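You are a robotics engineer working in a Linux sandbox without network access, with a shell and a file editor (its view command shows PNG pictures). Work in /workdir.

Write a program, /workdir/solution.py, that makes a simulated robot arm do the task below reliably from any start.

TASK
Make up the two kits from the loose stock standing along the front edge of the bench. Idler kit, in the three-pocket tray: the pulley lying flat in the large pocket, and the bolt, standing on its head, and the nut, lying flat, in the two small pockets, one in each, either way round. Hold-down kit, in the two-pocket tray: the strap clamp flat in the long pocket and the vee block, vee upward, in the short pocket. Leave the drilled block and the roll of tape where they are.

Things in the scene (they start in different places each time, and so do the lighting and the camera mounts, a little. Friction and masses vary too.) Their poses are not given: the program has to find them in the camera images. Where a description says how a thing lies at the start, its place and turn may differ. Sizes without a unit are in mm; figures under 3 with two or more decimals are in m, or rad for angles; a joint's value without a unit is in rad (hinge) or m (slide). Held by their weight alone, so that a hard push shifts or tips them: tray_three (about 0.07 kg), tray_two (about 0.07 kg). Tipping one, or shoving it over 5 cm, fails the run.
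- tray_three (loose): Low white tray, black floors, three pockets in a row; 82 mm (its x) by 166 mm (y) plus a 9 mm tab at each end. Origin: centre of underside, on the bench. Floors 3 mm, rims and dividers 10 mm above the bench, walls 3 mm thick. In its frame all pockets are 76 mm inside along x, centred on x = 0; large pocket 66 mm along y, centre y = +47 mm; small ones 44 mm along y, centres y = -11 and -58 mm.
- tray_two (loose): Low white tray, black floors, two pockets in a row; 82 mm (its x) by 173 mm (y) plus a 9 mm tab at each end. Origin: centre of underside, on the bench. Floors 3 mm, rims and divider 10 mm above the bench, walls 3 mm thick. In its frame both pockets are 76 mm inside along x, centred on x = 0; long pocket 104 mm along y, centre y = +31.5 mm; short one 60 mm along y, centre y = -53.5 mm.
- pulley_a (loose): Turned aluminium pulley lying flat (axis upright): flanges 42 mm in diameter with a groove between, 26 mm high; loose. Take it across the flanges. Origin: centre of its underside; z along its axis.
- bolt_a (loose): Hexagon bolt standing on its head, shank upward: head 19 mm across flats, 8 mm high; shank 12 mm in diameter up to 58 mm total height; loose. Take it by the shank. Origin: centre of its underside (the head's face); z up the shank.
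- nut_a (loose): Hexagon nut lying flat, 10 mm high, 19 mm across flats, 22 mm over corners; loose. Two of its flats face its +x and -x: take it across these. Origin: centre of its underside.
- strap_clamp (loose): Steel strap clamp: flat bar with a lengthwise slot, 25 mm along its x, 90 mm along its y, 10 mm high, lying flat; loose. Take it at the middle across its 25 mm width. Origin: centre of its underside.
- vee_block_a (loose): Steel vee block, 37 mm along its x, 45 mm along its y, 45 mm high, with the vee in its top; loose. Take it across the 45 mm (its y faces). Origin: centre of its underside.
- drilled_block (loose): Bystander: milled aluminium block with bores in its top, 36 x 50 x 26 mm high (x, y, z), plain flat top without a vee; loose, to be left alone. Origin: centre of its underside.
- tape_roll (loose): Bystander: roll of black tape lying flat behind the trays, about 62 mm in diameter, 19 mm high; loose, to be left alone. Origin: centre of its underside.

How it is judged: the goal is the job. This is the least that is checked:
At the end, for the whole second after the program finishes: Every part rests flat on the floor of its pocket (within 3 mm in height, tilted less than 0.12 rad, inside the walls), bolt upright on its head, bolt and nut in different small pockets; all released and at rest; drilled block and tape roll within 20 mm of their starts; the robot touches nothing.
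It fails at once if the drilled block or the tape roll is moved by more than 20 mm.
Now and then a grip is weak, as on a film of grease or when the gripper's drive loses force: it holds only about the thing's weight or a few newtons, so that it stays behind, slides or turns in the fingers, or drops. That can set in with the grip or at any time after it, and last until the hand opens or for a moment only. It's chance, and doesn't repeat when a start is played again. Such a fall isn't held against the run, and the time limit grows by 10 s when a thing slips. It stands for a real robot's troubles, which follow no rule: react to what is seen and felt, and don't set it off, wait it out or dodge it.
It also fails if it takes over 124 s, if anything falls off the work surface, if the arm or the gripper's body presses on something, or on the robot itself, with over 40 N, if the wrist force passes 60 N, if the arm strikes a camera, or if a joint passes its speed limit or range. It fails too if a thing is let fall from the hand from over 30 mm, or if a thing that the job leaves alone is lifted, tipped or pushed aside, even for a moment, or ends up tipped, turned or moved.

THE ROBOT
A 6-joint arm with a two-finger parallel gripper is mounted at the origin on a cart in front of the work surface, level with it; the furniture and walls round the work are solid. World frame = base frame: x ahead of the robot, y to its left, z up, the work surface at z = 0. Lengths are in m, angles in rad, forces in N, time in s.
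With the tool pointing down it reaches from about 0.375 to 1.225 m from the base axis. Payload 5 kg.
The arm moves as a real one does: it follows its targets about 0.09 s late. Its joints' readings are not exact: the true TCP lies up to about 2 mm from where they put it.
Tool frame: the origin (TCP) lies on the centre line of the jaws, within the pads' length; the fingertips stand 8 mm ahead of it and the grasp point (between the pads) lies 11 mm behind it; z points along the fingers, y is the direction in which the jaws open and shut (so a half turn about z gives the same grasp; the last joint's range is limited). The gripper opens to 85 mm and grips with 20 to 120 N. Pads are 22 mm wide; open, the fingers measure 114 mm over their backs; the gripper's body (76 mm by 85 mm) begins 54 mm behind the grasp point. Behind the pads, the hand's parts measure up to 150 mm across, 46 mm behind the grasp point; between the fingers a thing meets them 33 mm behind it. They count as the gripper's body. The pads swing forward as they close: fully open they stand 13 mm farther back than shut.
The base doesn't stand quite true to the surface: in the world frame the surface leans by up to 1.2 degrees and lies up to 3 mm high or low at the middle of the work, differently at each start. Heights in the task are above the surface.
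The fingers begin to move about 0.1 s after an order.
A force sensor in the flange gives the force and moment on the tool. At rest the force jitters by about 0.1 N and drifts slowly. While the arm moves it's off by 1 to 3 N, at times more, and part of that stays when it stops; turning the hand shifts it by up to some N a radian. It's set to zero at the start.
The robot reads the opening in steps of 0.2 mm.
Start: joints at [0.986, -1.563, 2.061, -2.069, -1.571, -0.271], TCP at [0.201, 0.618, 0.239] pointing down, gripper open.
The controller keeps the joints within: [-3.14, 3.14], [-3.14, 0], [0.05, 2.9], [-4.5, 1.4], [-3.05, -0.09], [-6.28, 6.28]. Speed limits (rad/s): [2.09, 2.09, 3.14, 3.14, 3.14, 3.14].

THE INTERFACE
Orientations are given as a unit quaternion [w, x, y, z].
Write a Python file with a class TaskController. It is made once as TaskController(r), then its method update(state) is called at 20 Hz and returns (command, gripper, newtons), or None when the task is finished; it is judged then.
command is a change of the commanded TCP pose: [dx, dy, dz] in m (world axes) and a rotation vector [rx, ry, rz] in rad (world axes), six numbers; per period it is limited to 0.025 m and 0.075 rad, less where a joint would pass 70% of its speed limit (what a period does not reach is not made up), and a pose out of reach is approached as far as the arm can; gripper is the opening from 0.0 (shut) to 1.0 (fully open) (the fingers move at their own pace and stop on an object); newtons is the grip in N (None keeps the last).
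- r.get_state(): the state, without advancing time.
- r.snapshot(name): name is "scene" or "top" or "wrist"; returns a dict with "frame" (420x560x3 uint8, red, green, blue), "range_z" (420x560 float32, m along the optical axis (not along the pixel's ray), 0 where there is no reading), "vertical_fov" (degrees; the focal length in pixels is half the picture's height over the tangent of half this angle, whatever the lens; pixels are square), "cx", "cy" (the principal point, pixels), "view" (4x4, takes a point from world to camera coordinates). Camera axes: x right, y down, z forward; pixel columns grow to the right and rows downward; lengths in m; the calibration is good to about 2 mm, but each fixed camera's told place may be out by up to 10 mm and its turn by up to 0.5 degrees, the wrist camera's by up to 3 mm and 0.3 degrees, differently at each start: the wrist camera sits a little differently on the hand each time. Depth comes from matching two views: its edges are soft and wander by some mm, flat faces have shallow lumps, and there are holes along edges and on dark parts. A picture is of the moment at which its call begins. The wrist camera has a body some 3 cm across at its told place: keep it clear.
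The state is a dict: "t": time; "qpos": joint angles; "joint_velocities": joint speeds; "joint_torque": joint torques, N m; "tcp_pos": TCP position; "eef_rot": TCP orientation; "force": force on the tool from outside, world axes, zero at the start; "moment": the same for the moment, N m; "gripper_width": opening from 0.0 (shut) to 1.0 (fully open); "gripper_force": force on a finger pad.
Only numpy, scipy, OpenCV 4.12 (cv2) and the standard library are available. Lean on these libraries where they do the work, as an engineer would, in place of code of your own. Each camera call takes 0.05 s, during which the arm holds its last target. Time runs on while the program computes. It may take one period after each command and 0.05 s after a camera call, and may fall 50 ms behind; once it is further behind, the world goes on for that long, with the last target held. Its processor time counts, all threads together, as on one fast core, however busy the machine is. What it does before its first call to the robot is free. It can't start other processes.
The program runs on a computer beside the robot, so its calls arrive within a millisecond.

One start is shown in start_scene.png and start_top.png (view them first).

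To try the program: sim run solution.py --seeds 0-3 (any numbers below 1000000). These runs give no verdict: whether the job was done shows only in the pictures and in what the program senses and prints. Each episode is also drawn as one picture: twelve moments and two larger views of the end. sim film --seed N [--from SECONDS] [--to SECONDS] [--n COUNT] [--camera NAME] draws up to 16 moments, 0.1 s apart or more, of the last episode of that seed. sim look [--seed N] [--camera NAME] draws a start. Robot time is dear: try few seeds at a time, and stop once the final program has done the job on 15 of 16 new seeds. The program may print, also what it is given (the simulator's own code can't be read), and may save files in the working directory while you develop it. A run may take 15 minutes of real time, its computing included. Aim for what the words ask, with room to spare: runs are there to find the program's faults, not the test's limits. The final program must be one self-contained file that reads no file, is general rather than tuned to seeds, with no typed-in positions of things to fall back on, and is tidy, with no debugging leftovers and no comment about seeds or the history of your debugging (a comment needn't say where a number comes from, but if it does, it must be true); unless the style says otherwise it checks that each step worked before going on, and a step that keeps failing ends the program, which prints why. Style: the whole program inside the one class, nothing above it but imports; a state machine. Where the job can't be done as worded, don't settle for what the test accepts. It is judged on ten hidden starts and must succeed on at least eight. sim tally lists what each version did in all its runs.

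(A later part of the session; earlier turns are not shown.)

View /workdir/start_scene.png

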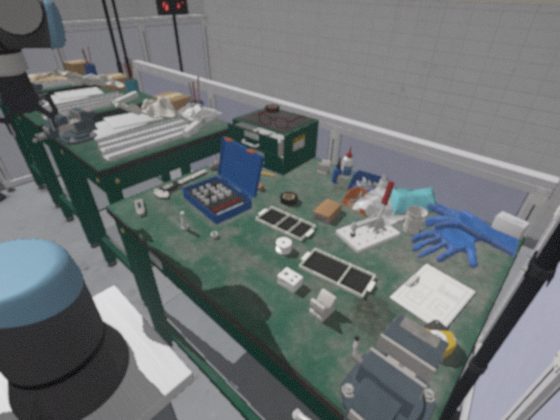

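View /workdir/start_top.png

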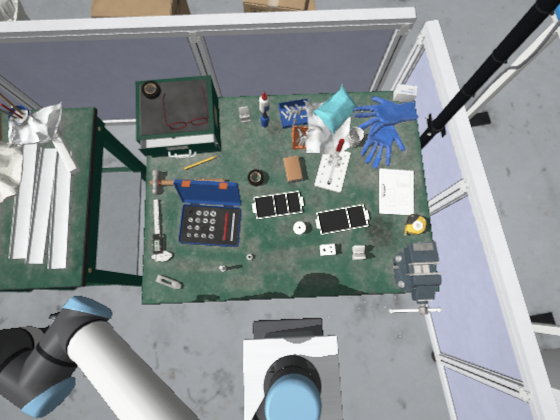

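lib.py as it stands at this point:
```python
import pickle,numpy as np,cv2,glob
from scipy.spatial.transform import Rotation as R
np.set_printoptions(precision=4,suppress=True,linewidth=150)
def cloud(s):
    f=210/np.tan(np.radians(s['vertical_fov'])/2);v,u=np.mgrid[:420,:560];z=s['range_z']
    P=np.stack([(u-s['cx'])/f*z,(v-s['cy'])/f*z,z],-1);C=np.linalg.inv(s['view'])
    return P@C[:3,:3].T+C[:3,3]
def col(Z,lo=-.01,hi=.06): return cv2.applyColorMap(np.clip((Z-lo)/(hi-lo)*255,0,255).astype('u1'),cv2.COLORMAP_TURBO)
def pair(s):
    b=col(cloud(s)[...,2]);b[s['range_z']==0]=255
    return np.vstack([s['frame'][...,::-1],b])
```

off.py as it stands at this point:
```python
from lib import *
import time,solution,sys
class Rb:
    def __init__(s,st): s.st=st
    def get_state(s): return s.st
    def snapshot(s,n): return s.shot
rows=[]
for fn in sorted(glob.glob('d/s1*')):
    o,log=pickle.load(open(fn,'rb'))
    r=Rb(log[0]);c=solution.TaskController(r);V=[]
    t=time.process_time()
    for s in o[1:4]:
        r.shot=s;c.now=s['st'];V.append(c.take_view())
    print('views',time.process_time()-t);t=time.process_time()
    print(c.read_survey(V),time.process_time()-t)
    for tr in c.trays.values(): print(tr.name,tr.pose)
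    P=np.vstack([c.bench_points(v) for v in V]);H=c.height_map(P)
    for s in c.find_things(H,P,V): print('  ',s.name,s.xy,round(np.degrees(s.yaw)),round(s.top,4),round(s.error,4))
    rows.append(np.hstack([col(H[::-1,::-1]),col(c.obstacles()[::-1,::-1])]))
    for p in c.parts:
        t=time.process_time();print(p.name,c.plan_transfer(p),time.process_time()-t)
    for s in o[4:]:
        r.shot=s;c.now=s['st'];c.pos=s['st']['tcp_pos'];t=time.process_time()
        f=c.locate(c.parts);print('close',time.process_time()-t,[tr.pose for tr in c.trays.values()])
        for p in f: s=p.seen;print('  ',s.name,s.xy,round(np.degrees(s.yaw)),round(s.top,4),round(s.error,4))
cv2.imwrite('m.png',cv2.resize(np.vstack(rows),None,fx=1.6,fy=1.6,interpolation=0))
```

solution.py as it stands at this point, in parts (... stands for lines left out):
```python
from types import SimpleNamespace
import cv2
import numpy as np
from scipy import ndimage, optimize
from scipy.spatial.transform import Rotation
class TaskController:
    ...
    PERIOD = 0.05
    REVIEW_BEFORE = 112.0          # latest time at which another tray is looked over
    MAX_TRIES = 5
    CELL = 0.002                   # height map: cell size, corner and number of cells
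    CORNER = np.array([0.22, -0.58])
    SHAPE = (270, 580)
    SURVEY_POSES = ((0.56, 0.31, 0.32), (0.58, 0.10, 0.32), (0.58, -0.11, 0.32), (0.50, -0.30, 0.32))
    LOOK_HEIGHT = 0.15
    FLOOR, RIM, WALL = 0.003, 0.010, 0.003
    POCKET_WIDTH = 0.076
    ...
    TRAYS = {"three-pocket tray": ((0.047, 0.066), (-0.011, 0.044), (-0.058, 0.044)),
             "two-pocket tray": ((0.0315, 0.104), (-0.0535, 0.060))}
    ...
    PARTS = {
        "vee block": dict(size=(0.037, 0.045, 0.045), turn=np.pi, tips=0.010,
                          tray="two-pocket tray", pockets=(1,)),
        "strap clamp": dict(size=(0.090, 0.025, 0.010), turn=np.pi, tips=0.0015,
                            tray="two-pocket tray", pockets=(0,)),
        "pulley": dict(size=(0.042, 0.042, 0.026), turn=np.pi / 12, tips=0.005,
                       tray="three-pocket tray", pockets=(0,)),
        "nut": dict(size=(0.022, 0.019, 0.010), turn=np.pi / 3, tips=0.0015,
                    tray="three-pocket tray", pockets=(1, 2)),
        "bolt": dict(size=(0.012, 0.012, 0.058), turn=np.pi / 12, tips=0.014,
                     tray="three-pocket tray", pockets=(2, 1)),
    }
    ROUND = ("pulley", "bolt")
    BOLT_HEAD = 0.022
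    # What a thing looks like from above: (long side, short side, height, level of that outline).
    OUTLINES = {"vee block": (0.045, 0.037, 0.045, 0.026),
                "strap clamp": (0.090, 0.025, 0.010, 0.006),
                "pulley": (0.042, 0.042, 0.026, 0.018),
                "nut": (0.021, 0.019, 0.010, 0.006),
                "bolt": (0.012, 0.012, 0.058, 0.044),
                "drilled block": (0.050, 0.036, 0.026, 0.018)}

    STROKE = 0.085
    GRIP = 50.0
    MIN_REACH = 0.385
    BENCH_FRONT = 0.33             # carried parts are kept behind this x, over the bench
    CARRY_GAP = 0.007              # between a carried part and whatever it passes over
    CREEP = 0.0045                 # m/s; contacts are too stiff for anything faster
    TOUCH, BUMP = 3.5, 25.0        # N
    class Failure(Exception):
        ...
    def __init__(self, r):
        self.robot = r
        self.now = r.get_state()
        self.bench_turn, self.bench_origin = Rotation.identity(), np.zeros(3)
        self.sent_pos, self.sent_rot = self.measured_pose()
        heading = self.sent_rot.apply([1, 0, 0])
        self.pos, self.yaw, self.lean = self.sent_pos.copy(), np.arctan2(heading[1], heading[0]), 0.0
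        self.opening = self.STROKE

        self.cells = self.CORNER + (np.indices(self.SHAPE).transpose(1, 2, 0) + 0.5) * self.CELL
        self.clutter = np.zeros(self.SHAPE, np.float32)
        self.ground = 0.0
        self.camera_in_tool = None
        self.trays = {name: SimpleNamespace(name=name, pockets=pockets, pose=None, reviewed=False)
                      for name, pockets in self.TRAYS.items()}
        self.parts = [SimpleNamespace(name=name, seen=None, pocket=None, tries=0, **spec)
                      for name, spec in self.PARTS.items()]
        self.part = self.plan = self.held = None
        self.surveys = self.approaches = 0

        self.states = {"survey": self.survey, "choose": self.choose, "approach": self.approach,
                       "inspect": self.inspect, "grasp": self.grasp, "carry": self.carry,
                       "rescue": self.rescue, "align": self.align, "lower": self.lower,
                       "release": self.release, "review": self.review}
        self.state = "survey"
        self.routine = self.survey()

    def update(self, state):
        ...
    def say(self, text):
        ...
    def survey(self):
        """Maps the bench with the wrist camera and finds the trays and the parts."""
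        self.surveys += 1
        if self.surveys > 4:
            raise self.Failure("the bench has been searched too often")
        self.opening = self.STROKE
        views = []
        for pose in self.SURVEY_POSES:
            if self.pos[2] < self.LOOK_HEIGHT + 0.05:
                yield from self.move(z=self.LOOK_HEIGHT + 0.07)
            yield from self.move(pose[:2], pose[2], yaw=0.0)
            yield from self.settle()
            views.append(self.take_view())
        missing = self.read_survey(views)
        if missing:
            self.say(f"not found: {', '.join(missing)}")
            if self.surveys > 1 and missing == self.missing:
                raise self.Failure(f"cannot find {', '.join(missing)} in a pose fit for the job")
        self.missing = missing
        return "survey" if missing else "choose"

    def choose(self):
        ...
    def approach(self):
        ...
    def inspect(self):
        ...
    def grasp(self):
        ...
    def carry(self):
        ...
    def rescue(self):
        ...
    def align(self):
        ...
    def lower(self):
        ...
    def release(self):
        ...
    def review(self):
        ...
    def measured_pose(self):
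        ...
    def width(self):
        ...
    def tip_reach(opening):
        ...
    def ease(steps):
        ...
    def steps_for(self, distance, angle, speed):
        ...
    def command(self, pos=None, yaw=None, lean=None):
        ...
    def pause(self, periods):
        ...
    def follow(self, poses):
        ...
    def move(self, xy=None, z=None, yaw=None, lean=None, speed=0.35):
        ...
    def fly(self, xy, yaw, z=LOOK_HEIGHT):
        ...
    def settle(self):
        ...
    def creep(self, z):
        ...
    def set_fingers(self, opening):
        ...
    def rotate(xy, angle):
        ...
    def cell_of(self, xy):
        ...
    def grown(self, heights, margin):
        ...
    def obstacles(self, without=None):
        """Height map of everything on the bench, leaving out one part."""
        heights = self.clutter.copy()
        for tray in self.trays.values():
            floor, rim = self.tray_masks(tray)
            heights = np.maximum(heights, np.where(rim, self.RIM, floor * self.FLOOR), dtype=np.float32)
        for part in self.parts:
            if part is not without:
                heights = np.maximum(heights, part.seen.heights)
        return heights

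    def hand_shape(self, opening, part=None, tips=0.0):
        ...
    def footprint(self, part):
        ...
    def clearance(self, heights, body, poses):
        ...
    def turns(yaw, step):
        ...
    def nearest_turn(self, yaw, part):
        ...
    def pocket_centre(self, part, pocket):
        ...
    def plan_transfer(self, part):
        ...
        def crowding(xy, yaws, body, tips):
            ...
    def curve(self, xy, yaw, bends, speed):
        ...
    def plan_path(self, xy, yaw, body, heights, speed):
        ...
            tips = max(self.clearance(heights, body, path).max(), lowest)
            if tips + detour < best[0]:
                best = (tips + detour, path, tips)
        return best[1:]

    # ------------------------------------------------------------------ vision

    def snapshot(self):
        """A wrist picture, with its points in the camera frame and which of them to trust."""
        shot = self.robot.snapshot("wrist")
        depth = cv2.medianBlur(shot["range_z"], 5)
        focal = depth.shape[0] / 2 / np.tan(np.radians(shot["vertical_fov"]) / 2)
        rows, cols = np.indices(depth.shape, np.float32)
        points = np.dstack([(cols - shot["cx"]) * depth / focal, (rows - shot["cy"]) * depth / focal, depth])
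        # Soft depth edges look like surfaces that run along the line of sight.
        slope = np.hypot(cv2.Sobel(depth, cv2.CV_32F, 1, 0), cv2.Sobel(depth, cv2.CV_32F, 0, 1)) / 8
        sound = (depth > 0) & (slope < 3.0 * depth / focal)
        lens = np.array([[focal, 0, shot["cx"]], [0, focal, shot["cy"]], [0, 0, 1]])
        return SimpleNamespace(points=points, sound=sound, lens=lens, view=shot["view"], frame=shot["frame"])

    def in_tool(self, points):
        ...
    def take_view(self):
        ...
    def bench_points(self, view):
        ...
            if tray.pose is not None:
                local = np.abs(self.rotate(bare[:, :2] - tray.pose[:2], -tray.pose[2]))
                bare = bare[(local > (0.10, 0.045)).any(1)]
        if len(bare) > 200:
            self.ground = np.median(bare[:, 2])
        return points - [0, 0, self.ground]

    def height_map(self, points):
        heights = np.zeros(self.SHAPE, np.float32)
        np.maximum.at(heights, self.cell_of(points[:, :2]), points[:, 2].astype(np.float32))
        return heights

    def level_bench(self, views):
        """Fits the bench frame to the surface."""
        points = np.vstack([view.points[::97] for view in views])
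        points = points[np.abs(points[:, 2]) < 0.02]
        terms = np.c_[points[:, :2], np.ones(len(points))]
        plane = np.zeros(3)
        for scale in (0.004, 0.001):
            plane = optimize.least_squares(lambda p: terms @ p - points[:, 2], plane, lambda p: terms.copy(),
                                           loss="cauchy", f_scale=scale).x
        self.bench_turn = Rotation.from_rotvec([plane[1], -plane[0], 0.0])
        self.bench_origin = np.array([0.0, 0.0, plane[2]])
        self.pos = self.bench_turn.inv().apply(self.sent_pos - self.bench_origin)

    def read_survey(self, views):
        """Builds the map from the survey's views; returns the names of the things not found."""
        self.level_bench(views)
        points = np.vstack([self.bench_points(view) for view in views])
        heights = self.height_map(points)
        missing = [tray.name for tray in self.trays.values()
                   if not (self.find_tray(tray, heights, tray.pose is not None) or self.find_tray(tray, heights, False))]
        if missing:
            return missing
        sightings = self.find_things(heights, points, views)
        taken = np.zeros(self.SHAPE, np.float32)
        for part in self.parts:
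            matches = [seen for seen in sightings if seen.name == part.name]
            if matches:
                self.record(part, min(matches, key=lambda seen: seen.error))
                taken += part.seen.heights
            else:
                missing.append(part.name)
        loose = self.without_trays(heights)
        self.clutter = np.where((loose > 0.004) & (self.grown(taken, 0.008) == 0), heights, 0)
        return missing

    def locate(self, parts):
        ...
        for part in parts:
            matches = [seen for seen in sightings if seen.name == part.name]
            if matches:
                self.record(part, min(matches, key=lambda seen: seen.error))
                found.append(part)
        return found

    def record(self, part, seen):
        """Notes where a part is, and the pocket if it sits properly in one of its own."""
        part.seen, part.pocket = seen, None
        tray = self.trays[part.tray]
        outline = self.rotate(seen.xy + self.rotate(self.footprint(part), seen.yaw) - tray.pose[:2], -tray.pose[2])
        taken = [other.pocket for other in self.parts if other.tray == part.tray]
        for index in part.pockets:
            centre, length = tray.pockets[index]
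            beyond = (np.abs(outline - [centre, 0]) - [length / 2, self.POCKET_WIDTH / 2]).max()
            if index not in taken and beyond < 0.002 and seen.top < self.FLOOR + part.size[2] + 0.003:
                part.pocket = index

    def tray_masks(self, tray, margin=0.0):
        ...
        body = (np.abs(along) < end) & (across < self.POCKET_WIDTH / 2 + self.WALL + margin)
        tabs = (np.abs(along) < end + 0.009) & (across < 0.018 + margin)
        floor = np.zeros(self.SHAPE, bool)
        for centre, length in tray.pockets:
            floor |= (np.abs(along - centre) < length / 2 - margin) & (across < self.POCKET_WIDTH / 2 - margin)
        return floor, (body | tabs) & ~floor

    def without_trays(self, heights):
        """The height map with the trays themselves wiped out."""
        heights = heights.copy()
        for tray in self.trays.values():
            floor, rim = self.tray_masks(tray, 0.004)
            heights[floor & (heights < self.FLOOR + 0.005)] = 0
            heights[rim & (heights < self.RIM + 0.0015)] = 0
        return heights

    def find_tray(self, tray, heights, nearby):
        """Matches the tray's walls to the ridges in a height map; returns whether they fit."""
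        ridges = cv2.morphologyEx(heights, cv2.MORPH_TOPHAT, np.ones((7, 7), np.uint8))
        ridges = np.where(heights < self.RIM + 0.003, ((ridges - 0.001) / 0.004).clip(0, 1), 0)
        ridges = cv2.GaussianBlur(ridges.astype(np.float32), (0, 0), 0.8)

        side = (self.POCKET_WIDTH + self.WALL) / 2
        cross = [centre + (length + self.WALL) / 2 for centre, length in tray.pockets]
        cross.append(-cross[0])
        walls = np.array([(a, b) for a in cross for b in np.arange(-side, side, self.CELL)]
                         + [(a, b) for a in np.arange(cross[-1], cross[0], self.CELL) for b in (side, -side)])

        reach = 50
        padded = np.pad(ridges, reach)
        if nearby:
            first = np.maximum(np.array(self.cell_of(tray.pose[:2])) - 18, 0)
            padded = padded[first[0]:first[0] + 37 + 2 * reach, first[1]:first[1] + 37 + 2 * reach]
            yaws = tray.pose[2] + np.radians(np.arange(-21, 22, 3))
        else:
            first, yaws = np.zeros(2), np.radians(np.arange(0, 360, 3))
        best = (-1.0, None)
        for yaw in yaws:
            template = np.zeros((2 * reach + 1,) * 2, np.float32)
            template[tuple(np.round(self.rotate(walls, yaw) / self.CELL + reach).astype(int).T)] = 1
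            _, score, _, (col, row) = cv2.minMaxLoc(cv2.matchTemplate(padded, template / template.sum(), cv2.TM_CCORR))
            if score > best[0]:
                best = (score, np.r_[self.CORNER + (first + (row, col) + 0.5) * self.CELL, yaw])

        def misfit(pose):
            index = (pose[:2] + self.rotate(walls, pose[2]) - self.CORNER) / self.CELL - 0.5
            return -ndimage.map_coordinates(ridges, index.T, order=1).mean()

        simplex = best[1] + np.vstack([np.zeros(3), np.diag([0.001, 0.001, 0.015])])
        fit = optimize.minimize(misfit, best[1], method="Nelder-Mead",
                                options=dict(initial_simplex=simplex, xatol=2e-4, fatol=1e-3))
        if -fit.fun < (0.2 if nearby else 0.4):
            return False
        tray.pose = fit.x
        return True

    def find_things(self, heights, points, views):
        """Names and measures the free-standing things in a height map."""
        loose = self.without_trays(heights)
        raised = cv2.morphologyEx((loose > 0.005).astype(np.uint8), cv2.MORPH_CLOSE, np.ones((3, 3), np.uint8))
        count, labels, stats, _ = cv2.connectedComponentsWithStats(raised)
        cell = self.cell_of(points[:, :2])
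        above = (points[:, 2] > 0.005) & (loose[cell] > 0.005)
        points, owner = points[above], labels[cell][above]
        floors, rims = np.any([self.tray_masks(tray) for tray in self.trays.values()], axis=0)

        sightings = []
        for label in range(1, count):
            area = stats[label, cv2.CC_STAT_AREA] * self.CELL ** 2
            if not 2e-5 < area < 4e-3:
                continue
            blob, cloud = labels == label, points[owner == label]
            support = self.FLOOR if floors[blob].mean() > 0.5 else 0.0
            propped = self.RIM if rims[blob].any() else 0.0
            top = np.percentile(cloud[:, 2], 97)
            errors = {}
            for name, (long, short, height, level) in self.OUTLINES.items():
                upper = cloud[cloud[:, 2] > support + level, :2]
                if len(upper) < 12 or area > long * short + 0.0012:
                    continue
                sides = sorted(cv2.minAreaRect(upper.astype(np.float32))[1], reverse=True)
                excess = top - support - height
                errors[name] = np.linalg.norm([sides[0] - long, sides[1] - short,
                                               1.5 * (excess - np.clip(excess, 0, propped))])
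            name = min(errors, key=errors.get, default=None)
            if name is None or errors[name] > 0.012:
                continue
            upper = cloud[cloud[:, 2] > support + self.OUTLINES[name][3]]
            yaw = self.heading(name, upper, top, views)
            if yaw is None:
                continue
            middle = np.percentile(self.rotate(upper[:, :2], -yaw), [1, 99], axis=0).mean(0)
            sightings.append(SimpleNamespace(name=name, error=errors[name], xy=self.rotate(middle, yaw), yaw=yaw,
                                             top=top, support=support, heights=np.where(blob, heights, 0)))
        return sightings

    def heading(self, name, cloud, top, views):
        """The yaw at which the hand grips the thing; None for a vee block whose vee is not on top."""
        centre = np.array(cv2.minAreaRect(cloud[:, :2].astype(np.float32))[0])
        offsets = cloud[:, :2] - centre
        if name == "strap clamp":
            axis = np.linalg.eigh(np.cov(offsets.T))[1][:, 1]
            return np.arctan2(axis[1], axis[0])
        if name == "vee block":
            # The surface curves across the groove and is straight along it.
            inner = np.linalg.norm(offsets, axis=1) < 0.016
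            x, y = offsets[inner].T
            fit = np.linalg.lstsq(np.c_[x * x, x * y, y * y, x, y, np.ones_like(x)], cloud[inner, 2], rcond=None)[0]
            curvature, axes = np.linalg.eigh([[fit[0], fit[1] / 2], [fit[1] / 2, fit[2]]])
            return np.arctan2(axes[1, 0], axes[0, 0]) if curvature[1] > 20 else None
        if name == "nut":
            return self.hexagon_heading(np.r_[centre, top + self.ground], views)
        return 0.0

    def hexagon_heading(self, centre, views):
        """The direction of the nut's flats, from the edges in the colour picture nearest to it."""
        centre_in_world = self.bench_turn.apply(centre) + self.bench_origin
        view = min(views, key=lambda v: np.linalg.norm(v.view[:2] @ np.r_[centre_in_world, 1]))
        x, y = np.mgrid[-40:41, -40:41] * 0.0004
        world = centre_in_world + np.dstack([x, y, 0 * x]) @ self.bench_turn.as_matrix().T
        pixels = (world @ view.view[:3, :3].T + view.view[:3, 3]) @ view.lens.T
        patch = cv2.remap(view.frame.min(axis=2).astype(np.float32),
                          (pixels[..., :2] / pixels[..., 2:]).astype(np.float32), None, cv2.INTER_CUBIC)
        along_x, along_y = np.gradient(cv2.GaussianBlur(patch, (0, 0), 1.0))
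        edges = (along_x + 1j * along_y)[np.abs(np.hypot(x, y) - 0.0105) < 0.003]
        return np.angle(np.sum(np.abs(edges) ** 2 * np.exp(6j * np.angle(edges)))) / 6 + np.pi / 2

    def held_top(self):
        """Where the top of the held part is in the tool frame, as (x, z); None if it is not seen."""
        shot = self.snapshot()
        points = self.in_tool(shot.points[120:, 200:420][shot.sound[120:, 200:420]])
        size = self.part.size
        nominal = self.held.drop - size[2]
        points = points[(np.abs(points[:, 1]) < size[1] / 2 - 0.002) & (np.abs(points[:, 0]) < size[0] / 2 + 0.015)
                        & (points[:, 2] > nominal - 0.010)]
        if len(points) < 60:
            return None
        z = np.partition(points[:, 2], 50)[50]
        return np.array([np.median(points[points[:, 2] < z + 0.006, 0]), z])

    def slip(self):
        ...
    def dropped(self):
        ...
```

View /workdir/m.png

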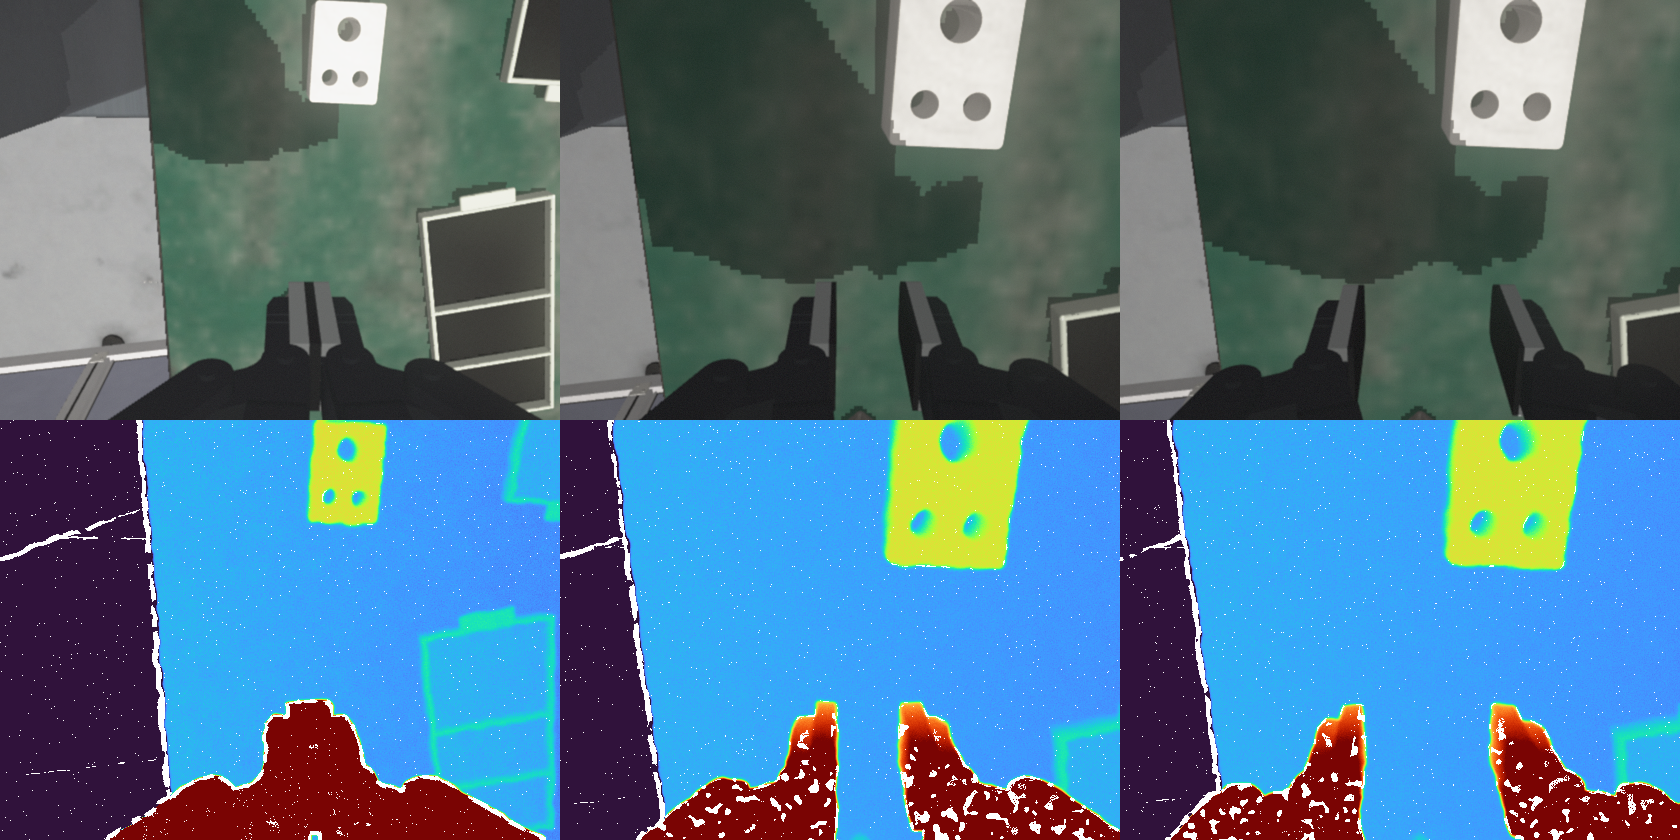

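```bash
cd /workdir; cat > a2.py <<'E'
from lib import *
o,log=pickle.load(open(sorted(glob.glob('d/s1*'))[0],'rb'))
def ortho(s,c,z,n=40,res=.001/3):
    f=210/np.tan(np.radians(s['vertical_fov'])/2)
    x,y=np.meshgrid(c[0]-np.arange(-n*3,n*3)*res,c[1]-np.arange(-n*3,n*3)*res,indexing='ij')
    P=np.stack([x,y,x*0+z],-1)@s['view'][:3,:3].T+s['view'][:3,3]
    u=(P[...,0]/P[...,2]*f+s['cx']).astype('f');v=(P[...,1]/P[...,2]*f+s['cy']).astype('f')
    im=cv2.remap(s['frame'][...,::-1].copy(),u,v,2);Z=cv2.remap(cv2.medianBlur(cloud(s)[...,2].astype('f'),3),u,v,1)
    cs,_=cv2.findContours((Z>z-hh/2).astype('u1'),1,1);cv2.drawContours(im,cs,-1,(0,0,255),1)
    cv2.line(im,(n*3,0),(n*3,999),(0,255,255));cv2.line(im,(0,n*3),(999,n*3),(0,255,255))
    cv2.putText(im,f'{u[n*3,n*3]:.0f},{v[n*3,n*3]:.0f}',(3,15),0,.5,(0,255,255))
    return im
rows=[]
for c,hh in (((.4876,.0934),.01),((.392,.256),.026),((.4165,.0526),.026),((.421,-.083),.01)):
    z=hh+.0125*c[1]-.001
    rows.append(np.hstack([ortho(s,c,z) for s in o[1:]]))
cv2.imwrite('m.png',np.vstack(rows))
E
python3 a2.py
```

View /workdir/m.png

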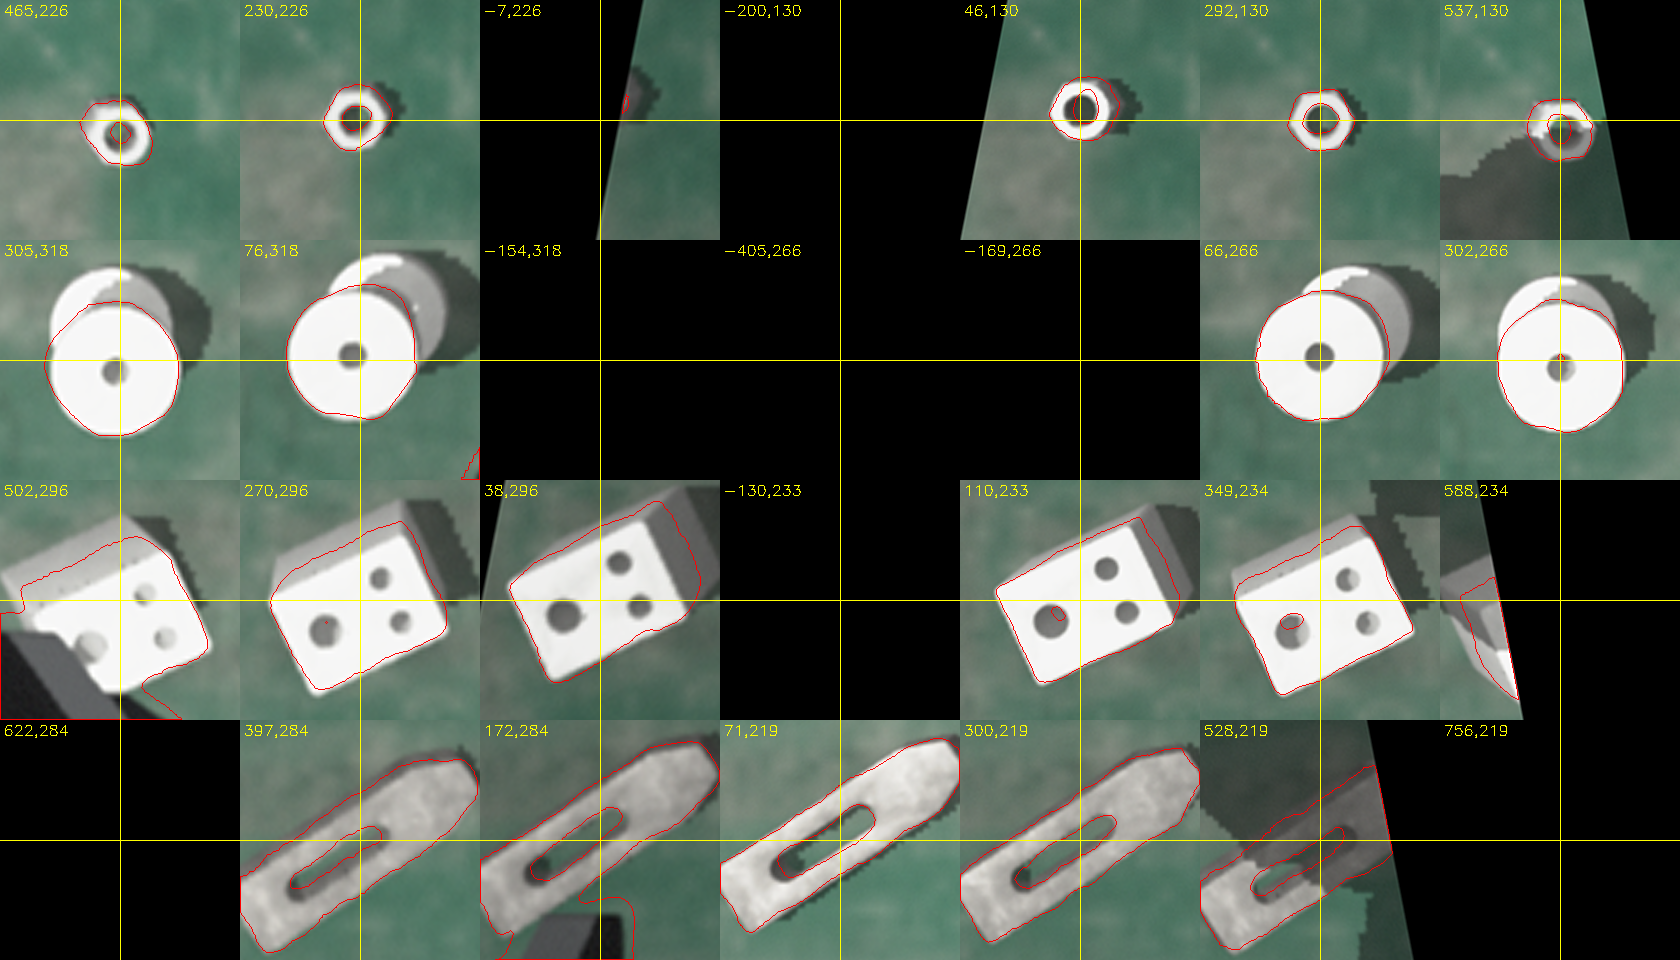

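```bash
cd /workdir; python3 - <<'E'
s=open('solution.py').read()
def rep(a,b):
    global s
    assert s.count(a)==1,(s.count(a),a)
    s=s.replace(a,b)
rep('''    # What a thing looks like from above: (long side, short side, height, level of that outline).
    OUTLINES = {"vee block": (0.045, 0.037, 0.045, 0.026),
                "strap clamp": (0.090, 0.025, 0.010, 0.006),
                "pulley": (0.042, 0.042, 0.026, 0.018),
                "nut": (0.021, 0.019, 0.010, 0.006),
                "bolt": (0.012, 0.012, 0.058, 0.044),
                "drilled block": (0.050, 0.036, 0.026, 0.018)}
''','''    # A thing as seen from above: long side, short side and enclosing diameter of its outline,
    # the level at which that outline is taken, and the thing's height.
    OUTLINES = {"vee block": (0.045, 0.037, 0.056, 0.026, 0.045),
                "strap clamp": (0.090, 0.025, 0.091, 0.006, 0.010),
                "pulley": (0.042, 0.042, 0.043, 0.018, 0.026),
                "nut": (0.021, 0.019, 0.022, 0.006, 0.010),
                "bolt": (0.012, 0.012, 0.013, 0.044, 0.058),
                "drilled block": (0.050, 0.036, 0.060, 0.018, 0.026)}
''')
rep("        self.robot = r\n","        cv2.setNumThreads(1)\n        self.robot = r\n")
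rep("self.part = self.plan = self.held = None","self.part = self.plan = self.held = self.missing = None")
rep("            if self.surveys > 1 and missing == self.missing:","            if missing == self.missing:")
rep('''            floor, rim = self.tray_masks(tray)
            heights = np.maximum(heights, np.where(rim, self.RIM, floor * self.FLOOR), dtype=np.float32)
''','''            heights = np.maximum(heights, tray.heights)
''')
a=s.index("    def snapshot(self):");b=s.index("    def height_map")
s=s[:a]+'''    def snapshot(self, window=np.s_[:, :]):
        """A wrist picture, with a window's points in the camera frame and which of them to trust."""
        shot = self.robot.snapshot("wrist")
        depth = cv2.medianBlur(np.ascontiguousarray(shot["range_z"][window]), 5)
        focal = float(len(shot["frame"]) / 2 / np.tan(np.radians(shot["vertical_fov"]) / 2))
        rows, cols = (index[window] for index in np.indices(shot["range_z"].shape, np.float32))
        pixel = depth / focal
        points = cv2.merge([(cols - float(shot["cx"])) * pixel, (rows - float(shot["cy"])) * pixel, depth])
        # Soft depth edges look like surfaces that run along the line of sight.
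        slope = cv2.magnitude(cv2.Sobel(depth, cv2.CV_32F, 1, 0), cv2.Sobel(depth, cv2.CV_32F, 0, 1)) / 8
        lens = np.array([[focal, 0, shot["cx"]], [0, focal, shot["cy"]], [0, 0, 1]])
        return SimpleNamespace(points=points, sound=(depth > 0) & (slope < 3.0 * pixel), lens=lens,
                               extrinsic=shot["view"], frame=shot["frame"])

    def take_view(self):
        """A picture taken at rest, with its points in the world frame and the hand left out."""
        view = self.snapshot()
        camera = np.linalg.inv(view.extrinsic)
        pos, rot = self.measured_pose()
        self.camera_in_tool = rot.inv().as_matrix() @ np.c_[camera[:3, :3], camera[:3, 3] - pos]
        tool = cv2.transform(view.points, self.camera_in_tool)
        hand = (view.points[..., 2] > 0) & (tool[..., 2] < 0.010) & (tool[..., 0] < 0.03)
        keep = view.sound & (cv2.dilate(hand.astype(np.uint8), np.ones((11, 11), np.uint8)) == 0)
        _, labels, stats, _ = cv2.connectedComponentsWithStats(keep.astype(np.uint8), connectivity=4)
        keep &= stats[labels, cv2.CC_STAT_AREA] >= 12
        if keep.mean() < 0.1:
            raise self.Failure("the wrist camera gives no depth")
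        view.world = cv2.transform(view.points, camera[:3])[keep]
        return view

    def map_view(self, view):
        """Adds the view's height map and its cloud, measured from the surface as it shows it."""
        turn = self.bench_turn.inv().as_matrix()
        cloud = cv2.transform(view.world[None], np.c_[turn, -turn @ self.bench_origin])[0]
        (x, y, z), low, high = cloud.T, self.CORNER, self.cells[-1, -1]
        cloud = cloud[(x > low[0]) & (x < high[0]) & (y > low[1]) & (y < high[1]) & (z > -0.01)]
        bare = cloud[::11][cloud[::11, 2] < 0.006]
        for tray in self.trays.values():
            if tray.pose is not None:
                bare = bare[tray.limit[self.cell_of(bare[:, :2])] == 0]
        if len(bare) > 200:
            self.ground = float(np.median(bare[:, 2]))
        cloud[:, 2] -= self.ground
        view.cloud, view.ground = cloud[cloud[:, 2] > 0.001], self.ground
        view.heights = np.zeros(self.SHAPE, np.float32)
        np.maximum.at(view.heights, self.cell_of(view.cloud[:, :2]), view.cloud[:, 2])
        return view

'''+s[s.index("    def level_bench"):]
rep("view.points[::97]","view.world[::97]")
rep("points = points[np.abs(points[:, 2]) < 0.02]","points = points[np.abs(points[:, 2]) < 0.02].astype(float)")
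a=s.index("        points = np.vstack([self.bench_points(view)");b=s.index("    def record(")
s=s[:a]+'''        heights = np.max([self.map_view(view).heights for view in views], axis=0)
        missing = [tray.name for tray in self.trays.values() if not self.find_tray(tray, heights, nearby=False)]
        if missing:
            return missing
        loose = self.without_trays(heights)
        labels, areas = self.blobs(loose)
        # A piece of some large thing may look like a part from a single side.
        sightings = [seen for view in views for seen in self.find_things(view)
                     if areas[labels[seen.heights > 0]].max() < 0.006]
        found = self.assign(self.parts, sightings)
        taken = sum((part.seen.heights for part in found), np.zeros(self.SHAPE, np.float32))
        self.clutter = np.where((loose > 0.004) & (self.grown(taken, 0.014) == 0), heights, 0)
        return [part.name for part in self.parts if part not in found]

    def locate(self, parts):
        """Takes a close look, updates the nearby trays and returns those of the parts it saw."""
        view = self.map_view(self.take_view())
        for tray in self.trays.values():
            if np.linalg.norm(tray.pose[:2] - self.pos[:2]) < 0.12:
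                self.find_tray(tray, view.heights, nearby=True)
        sightings = self.find_things(view) if parts else []
        return self.assign(parts, [seen for seen in sightings if self.clutter[seen.heights > 0].mean() < 0.003])

    def assign(self, parts, sightings):
        """Gives each part its best sighting; returns the parts that had one."""
        found = []
        for part in parts:
            matches = [seen for seen in sightings if seen.name == part.name]
            if matches:
                self.record(part, min(matches, key=lambda seen: seen.doubt))
                found.append(part)
        return found

'''+s[b:]
a=s.index("    def without_trays");b=s.index("    def find_tray")
s=s[:a]+'''    def place_tray(self, tray, pose):
        """Notes a tray's pose, its height map, and the height above which a point is not the tray."""
        tray.pose = pose
        floor, rim = self.tray_masks(tray)
        tray.heights = (floor * self.FLOOR + rim * self.RIM).astype(np.float32)
        floor, rim = self.tray_masks(tray, 0.004)
        tray.limit = (floor * (self.FLOOR + 0.005) + rim * (self.RIM + 0.0015)).astype(np.float32)

    def without_trays(self, heights):
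        for tray in self.trays.values():
            heights = np.where(heights > tray.limit, heights, 0)
        return heights

    def blobs(self, heights):
        """Labels the raised patches of a height map; returns the labels and each one's area."""
        raised = cv2.morphologyEx((heights > 0.005).astype(np.uint8), cv2.MORPH_CLOSE, np.ones((3, 3), np.uint8))
        _, labels, stats, _ = cv2.connectedComponentsWithStats(raised)
        return labels, np.r_[0, stats[1:, cv2.CC_STAT_AREA]] * self.CELL ** 2

'''+s[b:]
rep("        tray.pose = fit.x\n","        self.place_tray(tray, fit.x)\n")
rep('''        padded = np.pad(ridges, reach)
        if nearby:
            first = np.maximum(np.array(self.cell_of(tray.pose[:2])) - 18, 0)
            padded = padded[first[0]:first[0] + 37 + 2 * reach, first[1]:first[1] + 37 + 2 * reach]
            yaws = tray.pose[2] + np.radians(np.arange(-21, 22, 3))
        else:
            first, yaws = np.zeros(2), np.radians(np.arange(0, 360, 3))
''','''        if nearby:
            first = np.maximum(np.array(self.cell_of(tray.pose[:2])) - 18, 0)
            area = np.pad(ridges, reach)[first[0]:first[0] + 37 + 2 * reach, first[1]:first[1] + 37 + 2 * reach]
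            yaws = tray.pose[2] + np.radians(np.arange(-21, 22, 3))
        else:
            first, area, yaws = np.full(2, reach), ridges, np.radians(np.arange(0, 360, 4))
''')
rep("cv2.matchTemplate(padded,","cv2.matchTemplate(area,")
a=s.index("    def find_things");b=s.index("    def heading")
s=s[:a]+'''    def find_things(self, view):
        """Names and measures the free-standing things in a view."""
        loose = self.without_trays(view.heights)
        labels, areas = self.blobs(loose)
        cell = self.cell_of(view.cloud[:, :2])
        above = (view.cloud[:, 2] > 0.005) & (loose[cell] > 0.005)
        points, owner = view.cloud[above], labels[cell][above]
        trays = sum(tray.heights for tray in self.trays.values())

        sightings = []
        for label in np.flatnonzero((areas > 2e-5) & (areas < 4e-3)):
            blob, cloud = labels == label, points[owner == label]
            support = self.FLOOR if (trays[blob] > 0).mean() > 0.5 else 0.0
            propped = self.RIM if trays[blob].max() > self.FLOOR + 0.001 else 0.0
            top = float(np.percentile(cloud[:, 2], 97))
            errors = {}
            for name, (long, short, diameter, level, height) in self.OUTLINES.items():
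                upper = np.ascontiguousarray(cloud[cloud[:, 2] > support + level, :2])
                if len(upper) < 12 or areas[label] > long * short + 0.0012:
                    continue
                sides = sorted(cv2.minAreaRect(upper)[1], reverse=True)
                circle = cv2.minEnclosingCircle(upper * 1000)[1] / 500
                excess = top - support - height
                errors[name] = np.linalg.norm([sides[0] - long, sides[1] - short, circle - diameter,
                                               1.5 * (excess - np.clip(excess, 0, propped))])
            name = min(errors, key=errors.get, default=None)
            if name is None or errors[name] > 0.013:
                continue
            upper = cloud[cloud[:, 2] > support + self.OUTLINES[name][3]]
            yaw = self.heading(name, upper, top, view)
            if yaw is None:
                continue
            xy = self.rotate(np.percentile(self.rotate(upper[:, :2], -yaw), [1, 99], axis=0).mean(0), yaw)
            off_axis = np.linalg.norm(view.extrinsic[:2] @ np.r_[xy, 0, 1])
            sightings.append(SimpleNamespace(name=name, xy=xy, yaw=yaw, top=top, support=support,
                                             doubt=errors[name] + 0.03 * off_axis,
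                                             heights=np.where(blob, view.heights, 0)))
        return sightings

'''+s[b:]
rep("def heading(self, name, cloud, top, views)","def heading(self, name, cloud, top, view)")
rep("np.r_[centre, top + self.ground], views)","np.r_[centre, top + view.ground], view)")
rep("centre, views):","centre, view):")
rep("in the colour picture nearest to it.","in the colour picture.")
rep("        view = min(views, key=lambda v: np.linalg.norm(v.view[:2] @ np.r_[centre_in_world, 1]))\n","")
rep("view.view[:3, :3].T + view.view[:3, 3]","view.extrinsic[:3, :3].T + view.extrinsic[:3, 3]")
rep('''        shot = self.snapshot()
        points = self.in_tool(shot.points[120:, 200:420][shot.sound[120:, 200:420]])
''','''        shot = self.snapshot(np.s_[120:, 200:420])
        points = cv2.transform(shot.points, self.camera_in_tool)[shot.sound]
''')
open('solution.py','w').write(s)
o=open('off.py').read()
o=o.replace("""    P=np.vstack([c.bench_points(v) for v in V]);H=c.height_map(P)
    for s in c.find_things(H,P,V):""","""    H=np.max([v.heights for v in V],0)
    for s in sum((c.find_things(v) for v in V),[]):""").replace("s.error","s.doubt").replace("c.plan_transfer(p),","c.plan_transfer(p).cost,")
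open('off.py','w').write(o)
E
rm m.png; python3 off.py
```

View /workdir/m.png

```text
views 0.12755567
[] 1.667285491
three-pocket tray [0.6073 0.0332 1.4045]
two-pocket tray [ 0.5009 -0.2295  1.3693]
   pulley [0.3892 0.2589] 0 0.0272 0.011
   drilled block [0.4128 0.0529] 0 0.027 0.0145
   nut [0.4821 0.0934] 95 0.0096 0.0094
   vee block [ 0.3495 -0.2457] 153 0.0443 0.0217
   pulley [0.3947 0.2601] 0 0.0265 0.0133
   strap clamp [ 0.4179 -0.0827] 124 0.011 0.008
   drilled block [0.4139 0.0534] 0 0.0268 0.0093
   nut [0.4878 0.0947] 95 0.0087 0.0044
   bolt [ 0.5184 -0.0063] 0 0.0577 0.0072
   vee block [ 0.3532 -0.2482] 157 0.0448 0.0078
   strap clamp [ 0.4227 -0.0814] 124 0.0109 0.0083
   drilled block [0.4179 0.0519] 0 0.0266 0.0122
   bolt [ 0.5238 -0.0081] 0 0.0574 0.0146
vee block 1.4193492466314872 0.017876022999999908
strap clamp 2.3685265898847443 0.017711042000000177
pulley 3.6233352699319843 0.046434055999999835
nut 1.2885322676429525 0.021321954000000254
bolt 0.19510108989611463 0.046838115999999985
close 0.2215090799999997 [array([0.6073, 0.0332, 1.4045]), array([ 0.5035, -0.2311,  1.3602])]
   vee block [ 0.3546 -0.2509] 156 0.0454 0.0054
   strap clamp [ 0.4247 -0.0837] 123 0.0107 0.0084
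close 0.1490019669999998 [array([0.6073, 0.0332, 1.4045]), array([ 0.5035, -0.2311,  1.3602])]
   vee block [ 0.3519 -0.2501] 160 0.0453 0.0121
   strap clamp [ 0.4208 -0.0833] 124 0.0107 0.0024
   nut [0.4916 0.093 ] 94 0.0104 0.0069
   bolt [ 0.5214 -0.0085] 0 0.0585 0.008
close 0.1295334050000001 [array([0.6073, 0.0332, 1.4045]), array([ 0.5035, -0.2311,  1.3602])]
   pulley [0.3934 0.2559] 0 0.0265 0.0086
   nut [0.4876 0.0934] 95 0.0101 0.0031
   bolt [ 0.5167 -0.0082] 0 0.0584 0.0073
close 0.122504481 [array([0.6073, 0.0332, 1.4045]), array([ 0.5035, -0.2311,  1.3602])]
   pulley [0.3905 0.2562] 0 0.0268 0.0065
   nut [0.4846 0.0928] 94 0.0103 0.0078
views 0.09712248199999962
[] 1.5114898080000003
three-pocket tray [ 0.4402 -0.2449  1.5923]
two-pocket tray [ 0.6076 -0.0162  1.4034]
   bolt [0.4239 0.2363] 0 0.0571 0.0101
   nut [0.5274 0.0878] 119 0.0089 0.0087
   nut [ 0.3259 -0.2713] 70 0.0102 0.0211
   vee block [0.4123 0.3171] -78 0.0457 0.0216
   pulley [ 0.4363 -0.0134] 0 0.0271 0.0089
   bolt [0.4293 0.2321] 0 0.0577 0.0084
   nut [0.5315 0.0872] 119 0.009 0.0037
   bolt [ 0.2807 -0.4071] 0 0.0544 0.0206
   strap clamp [ 0.3377 -0.2878] 120 0.0096 0.0098
   drilled block [ 0.3342 -0.1467] 0 0.0259 0.0133
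   pulley [ 0.4425 -0.0122] 0 0.0267 0.012
vee block 0.5887982364980261 0.017159173999999666
strap clamp 2.2760438731017323 0.01665691499999955
pulley 1.3182401179899534 0.04149160000000052
nut 1.6407212600479757 0.02071569399999973
bolt 0.5323995062835128 0.04196159800000032
close 0.19642575499999992 [array([ 0.4423, -0.2478,  1.5894]), array([ 0.6076, -0.0162,  1.4034])]
   strap clamp [ 0.3382 -0.2908] 119 0.0102 0.0062
close 0.11441687700000003 [array([ 0.4423, -0.2478,  1.5894]), array([ 0.6076, -0.0162,  1.4034])]
   pulley [ 0.439  -0.0153] 0 0.0267 0.0061
   nut [0.5343 0.0848] 60 0.0111 0.0073
close 0.1118860710000007 [array([ 0.4423, -0.2478,  1.5894]), array([ 0.6076, -0.0162,  1.4034])]
   pulley [ 0.4369 -0.0137] 0 0.0263 0.0077
   nut [0.5312 0.0859] 60 0.0103 0.0061
   bolt [0.4269 0.2299] 0 0.0582 0.0097
close 0.11467838699999966 [array([ 0.4423, -0.2478,  1.5894]), array([ 0.6076, -0.0162,  1.4034])]
   vee block [0.4092 0.3207] -83 0.0453 0.0047
   nut [0.529  0.0893] 73 0.0098 0.0143
   bolt [0.4243 0.2305] 0 0.0576 0.0057
views 0.07682575399999969
[] 1.5259431569999995
three-pocket tray [ 0.5022 -0.2002  1.7644]
two-pocket tray [ 0.5019 -0.1998  4.9145]
   pulley [0.3355 0.2682] 0 0.027 0.0138
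   vee block [0.4018 0.1403] -128 0.0449 0.0086
   nut [0.408  0.2355] 64 0.009 0.0057
   pulley [0.3395 0.2676] 0 0.0273 0.0169
   drilled block [ 0.3928 -0.0292] 0 0.0264 0.0078
   vee block [0.406  0.1364] -125 0.0453 0.0107
   nut [0.4124 0.2348] 63 0.0095 0.0088
   bolt [ 0.3373 -0.2764] 0 0.0564 0.0109
   strap clamp [ 0.3935 -0.2205] 136 0.0105 0.006
   drilled block [ 0.3978 -0.0298] 0 0.0266 0.0104
vee block 0.6167186680695704 0.01876129900000123
Traceback (most recent call last):
  File "/workdir/off.py", line 21, in <module>
    t=time.process_time();print(p.name,c.plan_transfer(p).cost,time.process_time()-t)
                                       ^^^^^^^^^^^^^^^^^^^^^^^
AttributeError: 'NoneType' object has no attribute 'cost'
```

```text
The path /workdir/m.png does not exist. Please provide a valid path.
```

```bash
cd /workdir; python3 - <<'E'
s=open('solution.py').read()
def rep(a,b):
    global s
    assert s.count(a)==1,(s.count(a),a)
    s=s.replace(a,b)
a=s.index("    def find_tray");b=s.index("    def find_things")
s=s[:a]+'''    def ridges(self, heights):
        """How much each cell of a height map looks like the top of a tray wall."""
        ridges = cv2.morphologyEx(heights, cv2.MORPH_TOPHAT, np.ones((7, 7), np.uint8))
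        ridges = np.where(heights < self.RIM + 0.003, ((ridges - 0.001) / 0.004).clip(0, 1), 0)
        return cv2.GaussianBlur(ridges.astype(np.float32), (0, 0), 0.8)

    def walls(self, pockets):
        """Points along the middle of the walls round a row of pockets."""
        side = (self.POCKET_WIDTH + self.WALL) / 2
        cross = [centre + (length + self.WALL) / 2 for centre, length in pockets]
        cross.append(-cross[0])
        return np.array([(a, b) for a in cross for b in np.arange(-side, side, self.CELL)]
                        + [(a, b) for a in np.arange(cross[-1], cross[0], self.CELL) for b in (side, -side)])

    def match_walls(self, walls, ridges, guess=None):
        """Fits walls to ridges, near a guessed pose or anywhere; returns the score and the pose."""
        reach, shift = 50, 18
        if guess is None:
            first, area, yaws = np.full(2, reach), ridges, np.radians(np.arange(0, 180, 3))
        else:
            first, side = np.maximum(np.array(self.cell_of(guess[:2])) - shift, 0), 2 * (reach + shift) + 1
            area = np.pad(ridges, reach)[first[0]:first[0] + side, first[1]:first[1] + side]
            yaws = guess[2] + np.radians(np.arange(-21, 22, 3))
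        best, start = -1.0, None
        for yaw in yaws:
            template = np.zeros((2 * reach + 1,) * 2, np.float32)
            template[tuple(np.round(self.rotate(walls, yaw) / self.CELL + reach).astype(int).T)] = 1
            _, score, _, (col, row) = cv2.minMaxLoc(cv2.matchTemplate(area, template / template.sum(), cv2.TM_CCORR))
            if score > best:
                best, start = score, np.r_[self.CORNER + (first + (row, col) + 0.5) * self.CELL, yaw]

        def misfit(pose):
            index = (pose[:2] + self.rotate(walls, pose[2]) - self.CORNER) / self.CELL - 0.5
            return -ndimage.map_coordinates(ridges, index.T, order=1).mean()

        simplex = start + np.vstack([np.zeros(3), np.diag([0.001, 0.001, 0.015])])
        fit = optimize.minimize(misfit, start, method="Nelder-Mead",
                                options=dict(initial_simplex=simplex, xatol=2e-4, fatol=1e-3))
        return -fit.fun, fit.x

    def find_trays(self, heights):
        """Finds two tray outlines, then tells them apart, and their ends, by the dividers."""
        ridges = self.ridges(heights)
        outline, rest, fits = self.walls([(0.0, 0.1635)]), ridges, []
        for _ in self.trays:
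            spot = self.match_walls(outline, rest)[1]
            rest = rest * (np.abs(self.rotate(self.cells - spot[:2], -spot[2])) > (0.095, 0.047)).any(axis=2)
            fits.append([max((self.match_walls(self.walls(tray.pockets), ridges, spot + (0, 0, flip))
                              for flip in (0, np.pi)), key=lambda fit: fit[0]) for tray in self.trays.values()])
        pair = max((fits[0][0], fits[1][1]), (fits[1][0], fits[0][1]), key=lambda two: two[0][0] + two[1][0])
        if min(score for score, _ in pair) < 0.3:
            return False
        for tray, (_, pose) in zip(self.trays.values(), pair):
            self.place_tray(tray, pose)
        return True

'''+s[b:]
rep('''        missing = [tray.name for tray in self.trays.values() if not self.find_tray(tray, heights, nearby=False)]
        if missing:
            return missing
''','''        if not self.find_trays(heights):
            return ["the trays"]
''')
rep('''                self.find_tray(tray, view.heights, nearby=True)
''','''                score, pose = self.match_walls(self.walls(tray.pockets), self.ridges(view.heights), tray.pose)
                if score > 0.2:
                    self.place_tray(tray, pose)
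''')
open('solution.py','w').write(s)
o=open('off.py').read()
o=o.replace("rows=[]","""rows=[]
mw=solution.TaskController.match_walls
def m2(s,*a):
    r=mw(s,*a);print('   match',len(a[0]),round(r[0],2),r[1]);return r
solution.TaskController.match_walls=m2""")
open('off.py','w').write(o)
E
python3 off.py | grep -E "match|tray|^\["
```

View /workdir/m.png

```text
   match 248 0.53 [ 0.5003 -0.2296  1.382 ]
   match 324 0.39 [ 0.502  -0.2195  1.3915]
   match 324 0.4 [ 0.4984 -0.2384  4.5303]
   match 290 0.56 [ 0.5009 -0.2295  1.3691]
   match 290 0.49 [ 0.5004 -0.229   4.5237]
   match 248 0.5 [0.6068 0.0332 1.4228]
   match 324 0.52 [0.6074 0.0332 1.4057]
   match 324 0.4 [0.6073 0.0332 4.5533]
   match 290 0.42 [0.6069 0.0337 1.4279]
   match 290 0.41 [0.6067 0.0327 4.5711]
[] 1.693349525
three-pocket tray [0.6074 0.0332 1.4057]
two-pocket tray [ 0.5009 -0.2295  1.3691]
   match 290 0.76 [ 0.5035 -0.2311  1.3601]
   match 248 0.57 [ 0.4402 -0.2444  1.5944]
   match 324 0.58 [ 0.4402 -0.2449  1.5923]
   match 324 0.45 [ 0.4402 -0.2451  4.7345]
   match 290 0.49 [ 0.4402 -0.2426  1.5963]
   match 290 0.47 [ 0.4405 -0.2535  4.7368]
   match 248 0.48 [ 0.6076 -0.0164  1.4018]
   match 324 0.37 [ 0.6095 -0.0049  1.4083]
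   match 324 0.4 [ 0.6064 -0.024   4.5417]
   match 290 0.53 [ 0.6076 -0.0162  1.4034]
   match 290 0.45 [ 0.6075 -0.0164  4.545 ]
[] 1.5665546729999997
three-pocket tray [ 0.4402 -0.2449  1.5923]
two-pocket tray [ 0.6076 -0.0162  1.4034]
   match 324 0.76 [ 0.4423 -0.2478  1.5895]
   match 248 0.59 [ 0.5022 -0.2002  1.7643]
   match 324 0.62 [ 0.5022 -0.2002  1.7644]
   match 324 0.46 [ 0.5023 -0.2003  4.904 ]
   match 290 0.5 [ 0.5019 -0.1997  1.7715]
   match 290 0.5 [ 0.5019 -0.1998  4.914 ]
   match 248 0.41 [0.5302 0.0371 1.5391]
   match 324 0.3 [0.5307 0.0496 1.5449]
   match 324 0.33 [0.5301 0.0303 4.683 ]
   match 290 0.47 [0.5302 0.0379 1.5388]
   match 290 0.39 [0.5303 0.0375 4.6821]
[] 1.4952638299999998
three-pocket tray [ 0.5022 -0.2002  1.7644]
two-pocket tray [0.5302 0.0379 1.5388]
Traceback (most recent call last):
  File "/workdir/off.py", line 25, in <module>
    t=time.process_time();print(p.name,c.plan_transfer(p).cost,time.process_time()-t)
                                       ^^^^^^^^^^^^^^^^^^^^^^^
AttributeError: 'NoneType' object has no attribute 'cost'
```

```text
The path /workdir/m.png does not exist. Please provide a valid path.
```

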